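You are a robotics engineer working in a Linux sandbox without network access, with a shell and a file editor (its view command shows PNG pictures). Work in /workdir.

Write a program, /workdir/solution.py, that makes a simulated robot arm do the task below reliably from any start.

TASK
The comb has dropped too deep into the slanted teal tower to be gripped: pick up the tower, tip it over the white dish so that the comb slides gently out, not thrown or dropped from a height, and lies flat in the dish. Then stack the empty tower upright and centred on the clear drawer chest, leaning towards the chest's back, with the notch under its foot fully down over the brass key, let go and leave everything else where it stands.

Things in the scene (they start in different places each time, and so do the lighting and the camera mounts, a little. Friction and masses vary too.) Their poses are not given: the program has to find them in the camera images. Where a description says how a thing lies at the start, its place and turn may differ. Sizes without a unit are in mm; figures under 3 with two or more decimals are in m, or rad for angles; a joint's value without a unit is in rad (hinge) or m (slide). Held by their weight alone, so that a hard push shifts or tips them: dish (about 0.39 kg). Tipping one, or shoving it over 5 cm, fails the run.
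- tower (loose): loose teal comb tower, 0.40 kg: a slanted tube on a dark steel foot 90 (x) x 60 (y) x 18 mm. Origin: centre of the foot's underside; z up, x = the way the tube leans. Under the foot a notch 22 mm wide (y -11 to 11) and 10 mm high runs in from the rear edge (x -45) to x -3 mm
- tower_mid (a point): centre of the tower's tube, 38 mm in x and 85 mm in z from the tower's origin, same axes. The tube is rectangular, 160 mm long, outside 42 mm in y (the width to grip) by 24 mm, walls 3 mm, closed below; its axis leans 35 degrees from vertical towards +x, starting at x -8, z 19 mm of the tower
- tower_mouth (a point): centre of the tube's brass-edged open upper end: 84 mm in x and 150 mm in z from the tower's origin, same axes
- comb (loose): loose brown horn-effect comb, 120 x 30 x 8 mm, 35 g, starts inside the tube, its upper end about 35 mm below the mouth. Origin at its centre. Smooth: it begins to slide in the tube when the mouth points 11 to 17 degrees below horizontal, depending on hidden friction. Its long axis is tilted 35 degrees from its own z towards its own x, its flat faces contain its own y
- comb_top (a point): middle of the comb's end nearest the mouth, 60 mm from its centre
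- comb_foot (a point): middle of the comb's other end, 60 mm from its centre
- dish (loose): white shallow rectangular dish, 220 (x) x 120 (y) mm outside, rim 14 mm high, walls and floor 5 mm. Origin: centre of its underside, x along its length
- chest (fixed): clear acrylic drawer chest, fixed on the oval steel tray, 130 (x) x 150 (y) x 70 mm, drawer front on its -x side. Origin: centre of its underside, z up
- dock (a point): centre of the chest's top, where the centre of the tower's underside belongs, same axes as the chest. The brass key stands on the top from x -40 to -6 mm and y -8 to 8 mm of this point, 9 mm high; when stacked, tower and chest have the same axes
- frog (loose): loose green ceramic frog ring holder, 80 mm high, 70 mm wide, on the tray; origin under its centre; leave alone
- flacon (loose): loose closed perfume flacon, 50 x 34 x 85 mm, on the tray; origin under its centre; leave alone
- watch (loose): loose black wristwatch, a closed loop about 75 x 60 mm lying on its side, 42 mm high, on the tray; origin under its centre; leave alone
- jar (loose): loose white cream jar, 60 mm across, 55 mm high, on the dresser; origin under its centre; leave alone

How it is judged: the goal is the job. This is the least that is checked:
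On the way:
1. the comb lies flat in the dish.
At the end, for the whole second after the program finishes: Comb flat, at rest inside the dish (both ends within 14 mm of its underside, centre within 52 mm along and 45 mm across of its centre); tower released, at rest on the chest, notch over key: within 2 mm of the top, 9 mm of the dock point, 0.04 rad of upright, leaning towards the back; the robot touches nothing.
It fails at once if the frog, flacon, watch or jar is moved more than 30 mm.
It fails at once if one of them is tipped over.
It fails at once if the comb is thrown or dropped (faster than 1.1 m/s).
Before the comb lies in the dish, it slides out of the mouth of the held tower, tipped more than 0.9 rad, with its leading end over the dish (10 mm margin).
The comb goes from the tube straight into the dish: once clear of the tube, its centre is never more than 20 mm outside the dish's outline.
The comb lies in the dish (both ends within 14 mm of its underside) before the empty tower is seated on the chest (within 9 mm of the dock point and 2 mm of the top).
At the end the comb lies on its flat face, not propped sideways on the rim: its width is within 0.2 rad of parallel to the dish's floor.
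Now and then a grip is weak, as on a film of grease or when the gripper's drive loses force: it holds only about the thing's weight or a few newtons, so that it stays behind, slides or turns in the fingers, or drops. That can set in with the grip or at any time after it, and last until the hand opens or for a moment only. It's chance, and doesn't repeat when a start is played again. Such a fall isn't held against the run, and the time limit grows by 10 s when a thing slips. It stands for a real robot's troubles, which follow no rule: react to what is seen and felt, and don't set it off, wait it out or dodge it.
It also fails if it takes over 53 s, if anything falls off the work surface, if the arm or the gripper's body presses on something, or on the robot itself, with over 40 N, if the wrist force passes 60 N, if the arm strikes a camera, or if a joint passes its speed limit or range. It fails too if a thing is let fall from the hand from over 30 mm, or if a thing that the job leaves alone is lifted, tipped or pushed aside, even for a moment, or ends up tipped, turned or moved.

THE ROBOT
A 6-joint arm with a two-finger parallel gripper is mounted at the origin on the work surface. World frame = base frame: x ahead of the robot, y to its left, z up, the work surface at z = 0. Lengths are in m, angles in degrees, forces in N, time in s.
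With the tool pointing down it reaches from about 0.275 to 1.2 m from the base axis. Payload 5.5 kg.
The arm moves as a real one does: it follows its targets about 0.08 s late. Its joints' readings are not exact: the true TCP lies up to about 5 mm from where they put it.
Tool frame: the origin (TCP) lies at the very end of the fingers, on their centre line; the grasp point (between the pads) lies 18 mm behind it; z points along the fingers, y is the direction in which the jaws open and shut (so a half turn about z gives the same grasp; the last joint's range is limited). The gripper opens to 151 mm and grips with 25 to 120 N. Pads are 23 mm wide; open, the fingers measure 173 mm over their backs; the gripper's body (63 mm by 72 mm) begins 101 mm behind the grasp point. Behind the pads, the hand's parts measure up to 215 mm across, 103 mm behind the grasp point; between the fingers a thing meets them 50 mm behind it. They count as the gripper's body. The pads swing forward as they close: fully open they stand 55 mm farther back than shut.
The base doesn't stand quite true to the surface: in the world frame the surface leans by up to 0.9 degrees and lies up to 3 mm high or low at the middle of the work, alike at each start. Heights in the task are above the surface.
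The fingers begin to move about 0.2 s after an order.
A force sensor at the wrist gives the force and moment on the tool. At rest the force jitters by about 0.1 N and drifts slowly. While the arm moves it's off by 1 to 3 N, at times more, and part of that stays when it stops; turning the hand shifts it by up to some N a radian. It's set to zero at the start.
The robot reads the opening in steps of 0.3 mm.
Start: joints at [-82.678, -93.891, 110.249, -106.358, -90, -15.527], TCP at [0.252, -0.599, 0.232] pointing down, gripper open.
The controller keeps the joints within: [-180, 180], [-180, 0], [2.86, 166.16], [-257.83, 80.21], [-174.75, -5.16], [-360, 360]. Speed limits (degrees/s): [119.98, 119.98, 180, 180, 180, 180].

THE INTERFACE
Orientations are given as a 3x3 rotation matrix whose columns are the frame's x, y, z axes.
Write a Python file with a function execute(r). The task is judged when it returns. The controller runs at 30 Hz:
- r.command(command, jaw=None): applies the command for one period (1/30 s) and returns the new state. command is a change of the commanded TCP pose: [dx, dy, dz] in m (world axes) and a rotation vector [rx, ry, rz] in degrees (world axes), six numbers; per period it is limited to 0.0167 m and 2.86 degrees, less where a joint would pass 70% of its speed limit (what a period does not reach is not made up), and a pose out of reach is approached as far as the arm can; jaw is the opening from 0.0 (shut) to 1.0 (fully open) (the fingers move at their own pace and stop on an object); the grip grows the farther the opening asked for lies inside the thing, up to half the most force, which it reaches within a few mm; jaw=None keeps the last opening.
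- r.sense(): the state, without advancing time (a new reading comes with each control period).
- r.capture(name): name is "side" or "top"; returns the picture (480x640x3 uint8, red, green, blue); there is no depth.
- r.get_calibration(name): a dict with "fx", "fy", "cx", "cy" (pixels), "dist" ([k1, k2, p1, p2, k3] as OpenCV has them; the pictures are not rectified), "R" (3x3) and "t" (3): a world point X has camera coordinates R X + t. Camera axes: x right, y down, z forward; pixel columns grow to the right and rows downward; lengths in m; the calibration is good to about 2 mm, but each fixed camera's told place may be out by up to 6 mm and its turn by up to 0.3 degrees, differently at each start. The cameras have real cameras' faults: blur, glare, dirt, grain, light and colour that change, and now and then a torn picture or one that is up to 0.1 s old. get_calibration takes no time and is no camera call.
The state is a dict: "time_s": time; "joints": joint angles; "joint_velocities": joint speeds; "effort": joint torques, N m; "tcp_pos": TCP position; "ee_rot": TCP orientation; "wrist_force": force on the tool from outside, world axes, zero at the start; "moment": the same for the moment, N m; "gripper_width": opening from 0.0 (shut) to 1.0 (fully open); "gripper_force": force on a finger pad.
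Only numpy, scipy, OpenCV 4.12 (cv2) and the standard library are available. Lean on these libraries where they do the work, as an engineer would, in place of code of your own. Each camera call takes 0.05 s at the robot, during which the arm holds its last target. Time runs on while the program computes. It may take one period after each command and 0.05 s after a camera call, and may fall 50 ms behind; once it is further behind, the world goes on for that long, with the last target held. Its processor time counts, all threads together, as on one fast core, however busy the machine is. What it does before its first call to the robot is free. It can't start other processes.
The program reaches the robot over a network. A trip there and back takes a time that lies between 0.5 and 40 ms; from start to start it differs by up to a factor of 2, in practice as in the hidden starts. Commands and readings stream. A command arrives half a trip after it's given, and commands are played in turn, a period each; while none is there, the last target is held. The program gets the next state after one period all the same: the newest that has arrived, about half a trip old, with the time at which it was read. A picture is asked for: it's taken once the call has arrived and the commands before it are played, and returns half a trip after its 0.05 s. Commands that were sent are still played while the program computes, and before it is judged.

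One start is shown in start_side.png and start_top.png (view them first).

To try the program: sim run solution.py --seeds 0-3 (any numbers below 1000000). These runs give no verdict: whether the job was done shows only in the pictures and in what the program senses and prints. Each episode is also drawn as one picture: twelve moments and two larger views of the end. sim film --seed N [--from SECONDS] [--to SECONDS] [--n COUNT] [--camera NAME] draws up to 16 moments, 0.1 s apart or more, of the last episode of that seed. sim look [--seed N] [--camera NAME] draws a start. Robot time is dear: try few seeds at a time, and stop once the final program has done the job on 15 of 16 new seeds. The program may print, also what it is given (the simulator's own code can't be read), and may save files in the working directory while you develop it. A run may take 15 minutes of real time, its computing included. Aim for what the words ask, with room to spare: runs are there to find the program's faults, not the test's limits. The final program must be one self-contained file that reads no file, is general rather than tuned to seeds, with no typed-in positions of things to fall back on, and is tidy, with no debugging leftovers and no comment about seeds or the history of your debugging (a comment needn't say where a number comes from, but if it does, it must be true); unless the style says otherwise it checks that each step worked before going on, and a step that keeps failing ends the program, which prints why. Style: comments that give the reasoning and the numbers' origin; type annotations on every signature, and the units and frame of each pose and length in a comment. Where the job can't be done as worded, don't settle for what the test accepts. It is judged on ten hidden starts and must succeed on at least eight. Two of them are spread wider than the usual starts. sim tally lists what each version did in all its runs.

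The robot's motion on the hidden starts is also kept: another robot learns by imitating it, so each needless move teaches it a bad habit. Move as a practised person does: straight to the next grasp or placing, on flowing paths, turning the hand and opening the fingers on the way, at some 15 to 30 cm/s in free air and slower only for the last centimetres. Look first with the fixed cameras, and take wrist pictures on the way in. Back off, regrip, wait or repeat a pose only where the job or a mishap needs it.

View /workdir/start_side.png

View /workdir/start_top.png

```bash
cd /workdir; ls -la; sim --help; sim run --help; sim look --help; sim film --help; nproc; python3 -V; python3 -c "import matplotlib"
```

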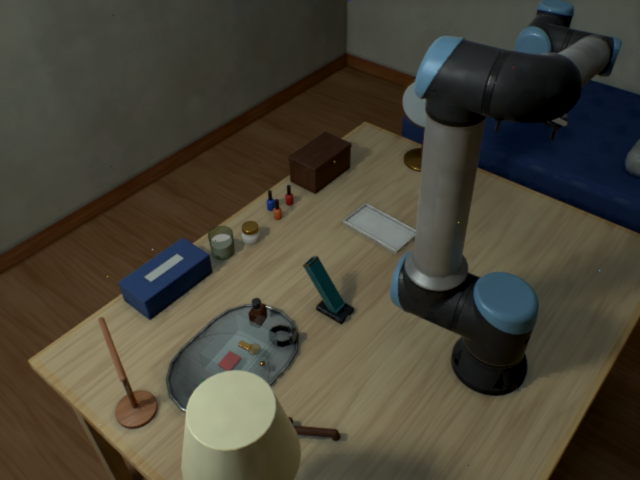

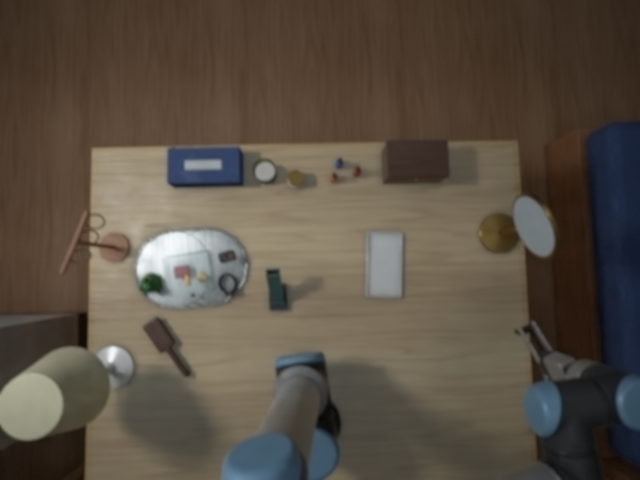

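```text
total 596
drwxr-xr-x  3 agent agent   4096 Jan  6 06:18 .
drwxr-xr-x 23 root  root    4096 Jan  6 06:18 ..
drwxr-xr-x  2 agent agent   4096 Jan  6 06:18 pics
-rw-r--r--  1 agent agent 313850 Jan  1  1970 start_side.png
-rw-r--r--  1 agent agent 279016 Jan  1  1970 start_top.png
usage: sim [-h] {run,look,film,tally} ...

positional arguments:
  {run,look,film,tally}

options:
  -h, --help            show this help message and exit
usage: sim run [-h] [--seeds SEEDS] [--film] program

positional arguments:
  program

options:
  -h, --help     show this help message and exit
  --seeds SEEDS
  --film
usage: sim look [-h] [--seed SEED] [--camera CAMERA]

options:
  -h, --help       show this help message and exit
  --seed SEED
  --camera CAMERA
usage: sim film [-h] [--seed SEED] [--from START] [--to STOP] [--n N]
                [--camera CAMERA]

options:
  -h, --help       show this help message and exit
  --seed SEED
  --from START
  --to STOP
  --n N
  --camera CAMERA
4
Python 3.13.15
Traceback (most recent call last):
  File "<string>", line 1, in <module>
    import matplotlib
ModuleNotFoundError: No module named 'matplotlib'
```

```bash
cd /workdir; for s in 1 2 3; do sim look --seed $s; done; ls -la pics; sim tally
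cat > grab.py <<'E'
import numpy as np, cv2, pickle, time, os
def execute(r):
    d={'s':r.sense()}
    for n in ('side','top'):
        d[n+'_cal']=r.get_calibration(n)
        d[n]=[r.capture(n) for _ in range(6)]
    os.makedirs('data',exist_ok=True)
    k=len(os.listdir('data'))
    pickle.dump(d,open(f'data/g{time.time():.3f}.pkl','wb'))
    print(d['s'],d['side_cal'],d['top_cal'], r.sense()['time_s'])
E
sim run grab.py --seeds 0-1; ls data pics
```

```text
picture: /workdir/pics/look_1.png
picture: /workdir/pics/look_2.png
picture: /workdir/pics/look_3.png
total 988
drwxr-xr-x 2 agent agent   4096 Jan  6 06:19 .
drwxr-xr-x 3 agent agent   4096 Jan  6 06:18 ..
-rw-r--r-- 1 agent agent 347366 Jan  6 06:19 look_1.png
-rw-r--r-- 1 agent agent 329707 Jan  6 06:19 look_2.png
-rw-r--r-- 1 agent agent 322848 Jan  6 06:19 look_3.png
no runs yet
seed 0: ran (2.32 s)
  peaks (forces smoothed over 0.04 s; joint_speed as a share of its limit): {'wrist_N': 0.03, 'joint_speed': 0.0}
  printed:
    {'time_s': 0.0, 'joints': array([ -82.67787271,  -93.8906168 ,  110.24866467, -106.35813293,
            -90.00013144,  -15.52733425]), 'joint_velocities': array([ 0.041516  , -0.04235573, -0.11786099, -0.02575686, -0.10822054,
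            0.02083787]), 'effort': array([ 4.42040276e-02, -4.02587748e+01, -4.73083081e+01, -4.55680239e+00,
            2.21720419e-02,  1.47797321e-03]), 'tcp_pos': array([ 0.25239982, -0.59901054,  0.23200961]), 'ee_rot': array([[ 3.88311256e-01, -9.21528279e-01, -2.08623633e-06],
           [-9.21528279e-01, -3.88311256e-01, -1.76468485e-06],
           [ 8.16097944e-07,  2.60777276e-06, -1.00000000e+00]]), 'wrist_force': array([0., 0., 0.]), 'moment': array([-3.32794513e-05, -4.68252512e-04,  2.83250814e-04]), 'gripper_force': 0.0, 'gripper_width': 0.9995888594164458} {'fx': 605.6666666666666, 'fy': 605.1066666666666, 'cx': 320.26, 'cy': 234.05999999999997, 'dist': array([0., 0., 0., 0., 0.]), 'R': array([[-0.74521594, -0.66666705,  0.01443118],
           [-0.44955821,  0.48630741, -0.74926799],
           [ 0.49249429, -0.5648541 , -0.66210968]]), 't': array([0.41744805, 0.36330181, 1.55117981])} {'fx': 426.4266666666666, 'fy': 426.4266666666666, 'cx': 319.5, 'cy': 239.5, 'dist': array([-0.05,  0.06,  0.  ,  0.  ,  0.  ]), 'R': array([[-7.34689711e-03, -9.99972475e-01, -1.03570208e-03],
           [-9.96279041e-01,  7.40869642e-03, -8.58672411e-02],
           [ 8.58725508e-02,  4.00990492e-04, -9.96306049e-01]]), 't': array([-0.03685177,  0.60644957,  1.37999921])} 1.0
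seed 1: ran (2.38 s)
  peaks (forces smoothed over 0.04 s; joint_speed as a share of its limit): {'wrist_N': 0.03, 'joint_speed': 0.0}
  printed:
    {'time_s': 0.0, 'joints': array([ -82.67779057,  -93.89054152,  110.24855013, -106.35821468,
            -90.00010824,  -15.527117  ]), 'joint_velocities': array([-0.02790733,  0.00658288, -0.10305419,  0.01184711,  0.08496292,
            0.10843417]), 'effort': array([ 4.50399307e-02, -4.02638295e+01, -4.73064002e+01, -4.55622994e+00,
            2.64316181e-02,  3.52570723e-03]), 'tcp_pos': array([ 0.25240107, -0.5990119 ,  0.23201029]), 'ee_rot': array([[ 3.88309083e-01, -9.21529195e-01, -1.41537114e-06],
           [-9.21529195e-01, -3.88309083e-01, -3.80817854e-06],
           [ 2.95974623e-06,  2.78305614e-06, -1.00000000e+00]]), 'wrist_force': array([0., 0., 0.]), 'moment': array([0.00542731, 0.003618  , 0.00204507]), 'gripper_force': 0.0, 'gripper_width': 0.9995888594164458} {'fx': 605.6666666666666, 'fy': 605.1066666666666, 'cx': 320.26, 'cy': 234.05999999999997, 'dist': array([0., 0., 0., 0., 0.]), 'R': array([[-0.7646592 , -0.64425613, -0.01517747],
           [-0.41973019,  0.51576709, -0.74686737],
           [ 0.48900192, -0.56472856, -0.6647998 ]]), 't': array([0.43733543, 0.34329601, 1.57139046])} {'fx': 426.4266666666666, 'fy': 426.4266666666666, 'cx': 319.5, 'cy': 239.5, 'dist': array([-0.05,  0.06,  0.  ,  0.  ,  0.  ]), 'R': array([[-0.02012604, -0.99978046, -0.00582914],
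           [-0.99536587,  0.02058483, -0.09393107],
           [ 0.09403044,  0.00391166, -0.99556164]]), 't': array([-0.01351225,  0.60249452,  1.39778353])} 1.0667
2 run
data:
g1799216375.115.pkl
g1799216376.622.pkl

pics:
look_1.png
look_2.png
look_3.png
```

View /workdir/pics/look_1.png

View /workdir/pics/look_2.png

View /workdir/pics/look_3.png

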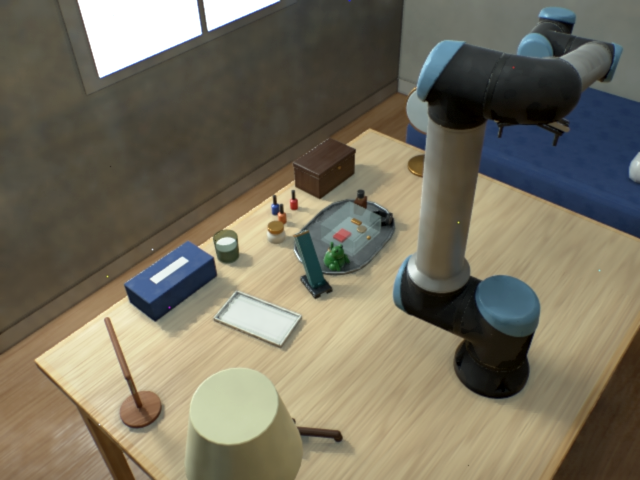

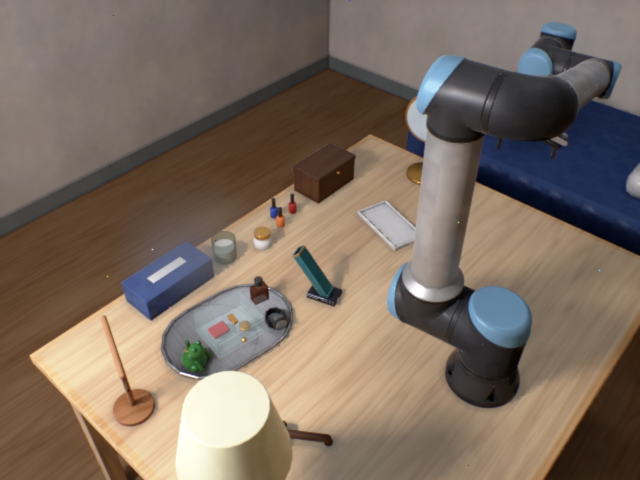

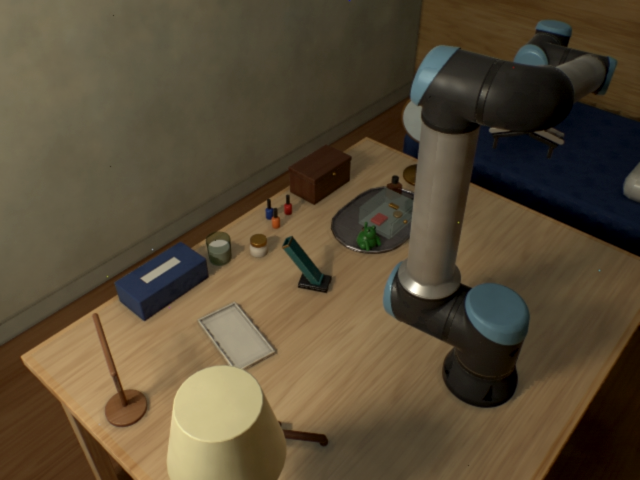

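```bash
cd /workdir; sed -i 's/^    print.*//; s/range(6)/range(4)/' grab.py; sim run grab.py --seeds 2-13 | grep -c ran; 
cat > util.py <<'E'
import numpy as np, cv2, pickle, glob
def load(): return [pickle.load(open(f,'rb')) for f in sorted(glob.glob('data/g*.pkl'))]
def proj(c,X):
    X=np.asarray(X,float); sh=X.shape[:-1]
    K=np.array([[c['fx'],0,c['cx']],[0,c['fy'],c['cy']],[0,0,1]])
    p,_=cv2.projectPoints(X.reshape(-1,3),cv2.Rodrigues(np.array(c['R']))[0],np.array(c['t']),K,np.array(c['dist']))
    return p.reshape(sh+(2,))
def save(n,im): cv2.imwrite('pics/'+n+'.png',np.ascontiguousarray(im[...,::-1]))
def tile(ims,n):
    while len(ims)%n: ims.append(np.zeros_like(ims[0]))
    return np.vstack([np.hstack(ims[i:i+n]) for i in range(0,len(ims),n)])
E
python3 -c "
from util import *
D=load()
for d in D[:3]:
  for n in ('side','top'): c=d[n+'_cal']; print(n,-c['R'].T@c['t'])
ims=[cv2.resize(np.median(d['top'],0).astype(np.uint8)[130:370,90:530],None,fx=1.5,fy=1.5,interpolation=cv2.INTER_CUBIC) for d in D]
save('t',tile(ims,3))
"
```

View /workdir/pics/t.png

```text
12
side [-0.28990869  0.99210432  1.3076943 ]
top [ 0.46799633 -0.03137919  1.44809385]
side [-0.28953294  0.97781277  1.29323731]
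top [ 0.4854182  -0.04189713  1.42693754]
side [-0.29354845  0.99597924  1.32947573]
top [ 0.47944689 -0.01443762  1.45340149]
```

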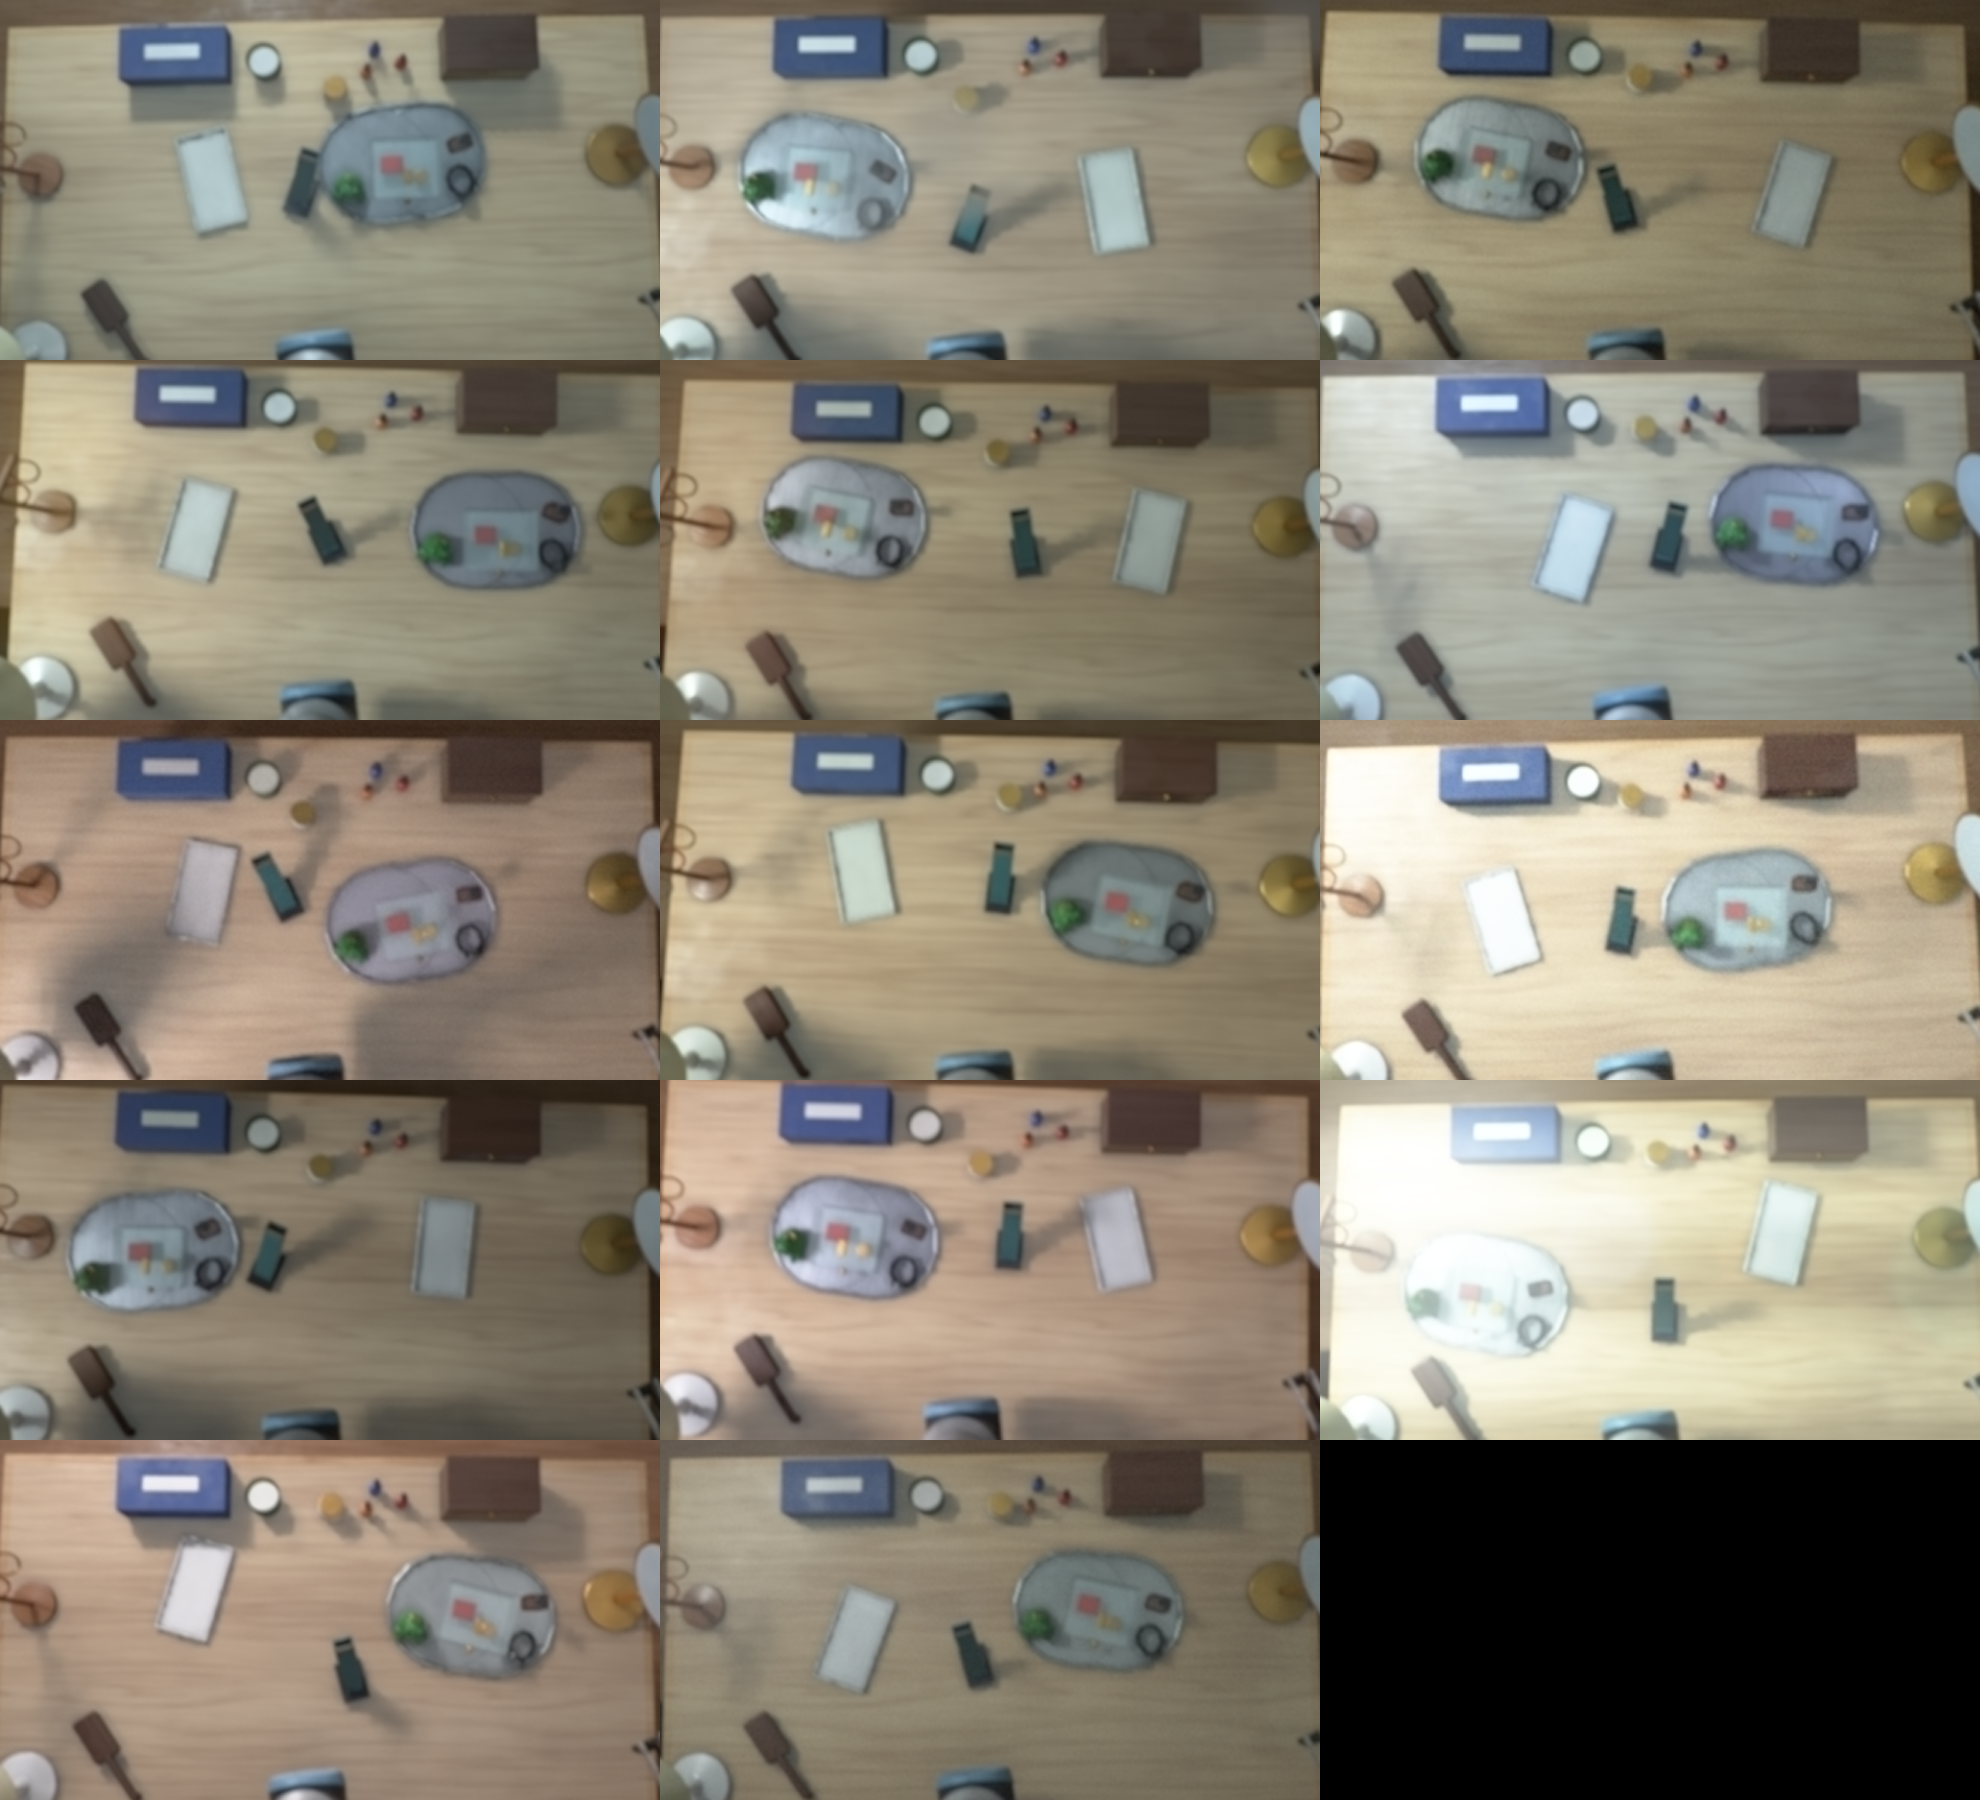

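```bash
cd /workdir; cat > z.py <<'E'
from util import *
D=load()
def ortho(d,n,c,z,half,res):
    im=np.mean(d[n],0).astype(np.float32)
    g=np.arange(-half,half,res)
    X=np.stack([c[0]-g[:,None]+0*g[None],c[1]-g[None]+0*g[:,None],np.full((len(g),len(g)),z)],-1)
    p=proj(d[n+'_cal'],X).astype(np.float32)
    return cv2.remap(im,p[...,0],p[...,1],cv2.INTER_CUBIC)
def back(c,uv,z):
    K=np.array([[c['fx'],0,c['cx']],[0,c['fy'],c['cy']],[0,0,1]])
    x=cv2.undistortPoints(np.array([[uv]],float),K,c['dist'])[0,0]
    v=c['R'].T@np.r_[x,1];o=-c['R'].T@c['t'];return o+v*(z-o[2])/v[2]
red=[(392,165),(806,172),(1484,155),(485,535),(825,515),(1782,519),(398,923),(1118,903),(1736,910),(140,1252),(838,1232),(1470,1292),(463,1610),(1088,1605)]
if __name__=='__main__':
  T=[];S=[]
  for d,(u,v) in zip(D,red):
    u=(u%660)/1.5+90;v=(v%360)/1.5+130
    P=back(d['top_cal'],(u,v),0.04);print(P.round(3))
    P+=[-0.015,-0.025,0]
    for n,L,h in(('top',T,45),('side',S,50)):
        q=proj(d[n+'_cal'],P).astype(int)
        im=np.mean(d[n],0)[q[1]-h:q[1]+h,q[0]-h:q[0]+h].astype(np.float32)
        im=cv2.resize(im,(490,490),interpolation=cv2.INTER_CUBIC)
        lo,hi=np.percentile(im,[3,99.5]);L.append(np.clip((im-lo)/(hi-lo)*255,0,255).astype(np.uint8))
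  save('t',tile(T,4));save('s',tile(S,4))
E
python3 z.py
```

View /workdir/pics/t.png

View /workdir/pics/s.png

```text
[ 0.597 -0.131  0.04 ]
[0.591 0.392 0.04 ]
[0.622 0.359 0.04 ]
[ 0.567 -0.328  0.04 ]
[0.623 0.38  0.04 ]
[ 0.6   -0.298  0.04 ]
[ 0.523 -0.163  0.04 ]
[ 0.567 -0.266  0.04 ]
[ 0.55  -0.191  0.04 ]
[0.572 0.398 0.04 ]
[0.597 0.327 0.04 ]
[0.496 0.415 0.04 ]
[ 0.592 -0.3    0.04 ]
[ 0.597 -0.214  0.04 ]
```

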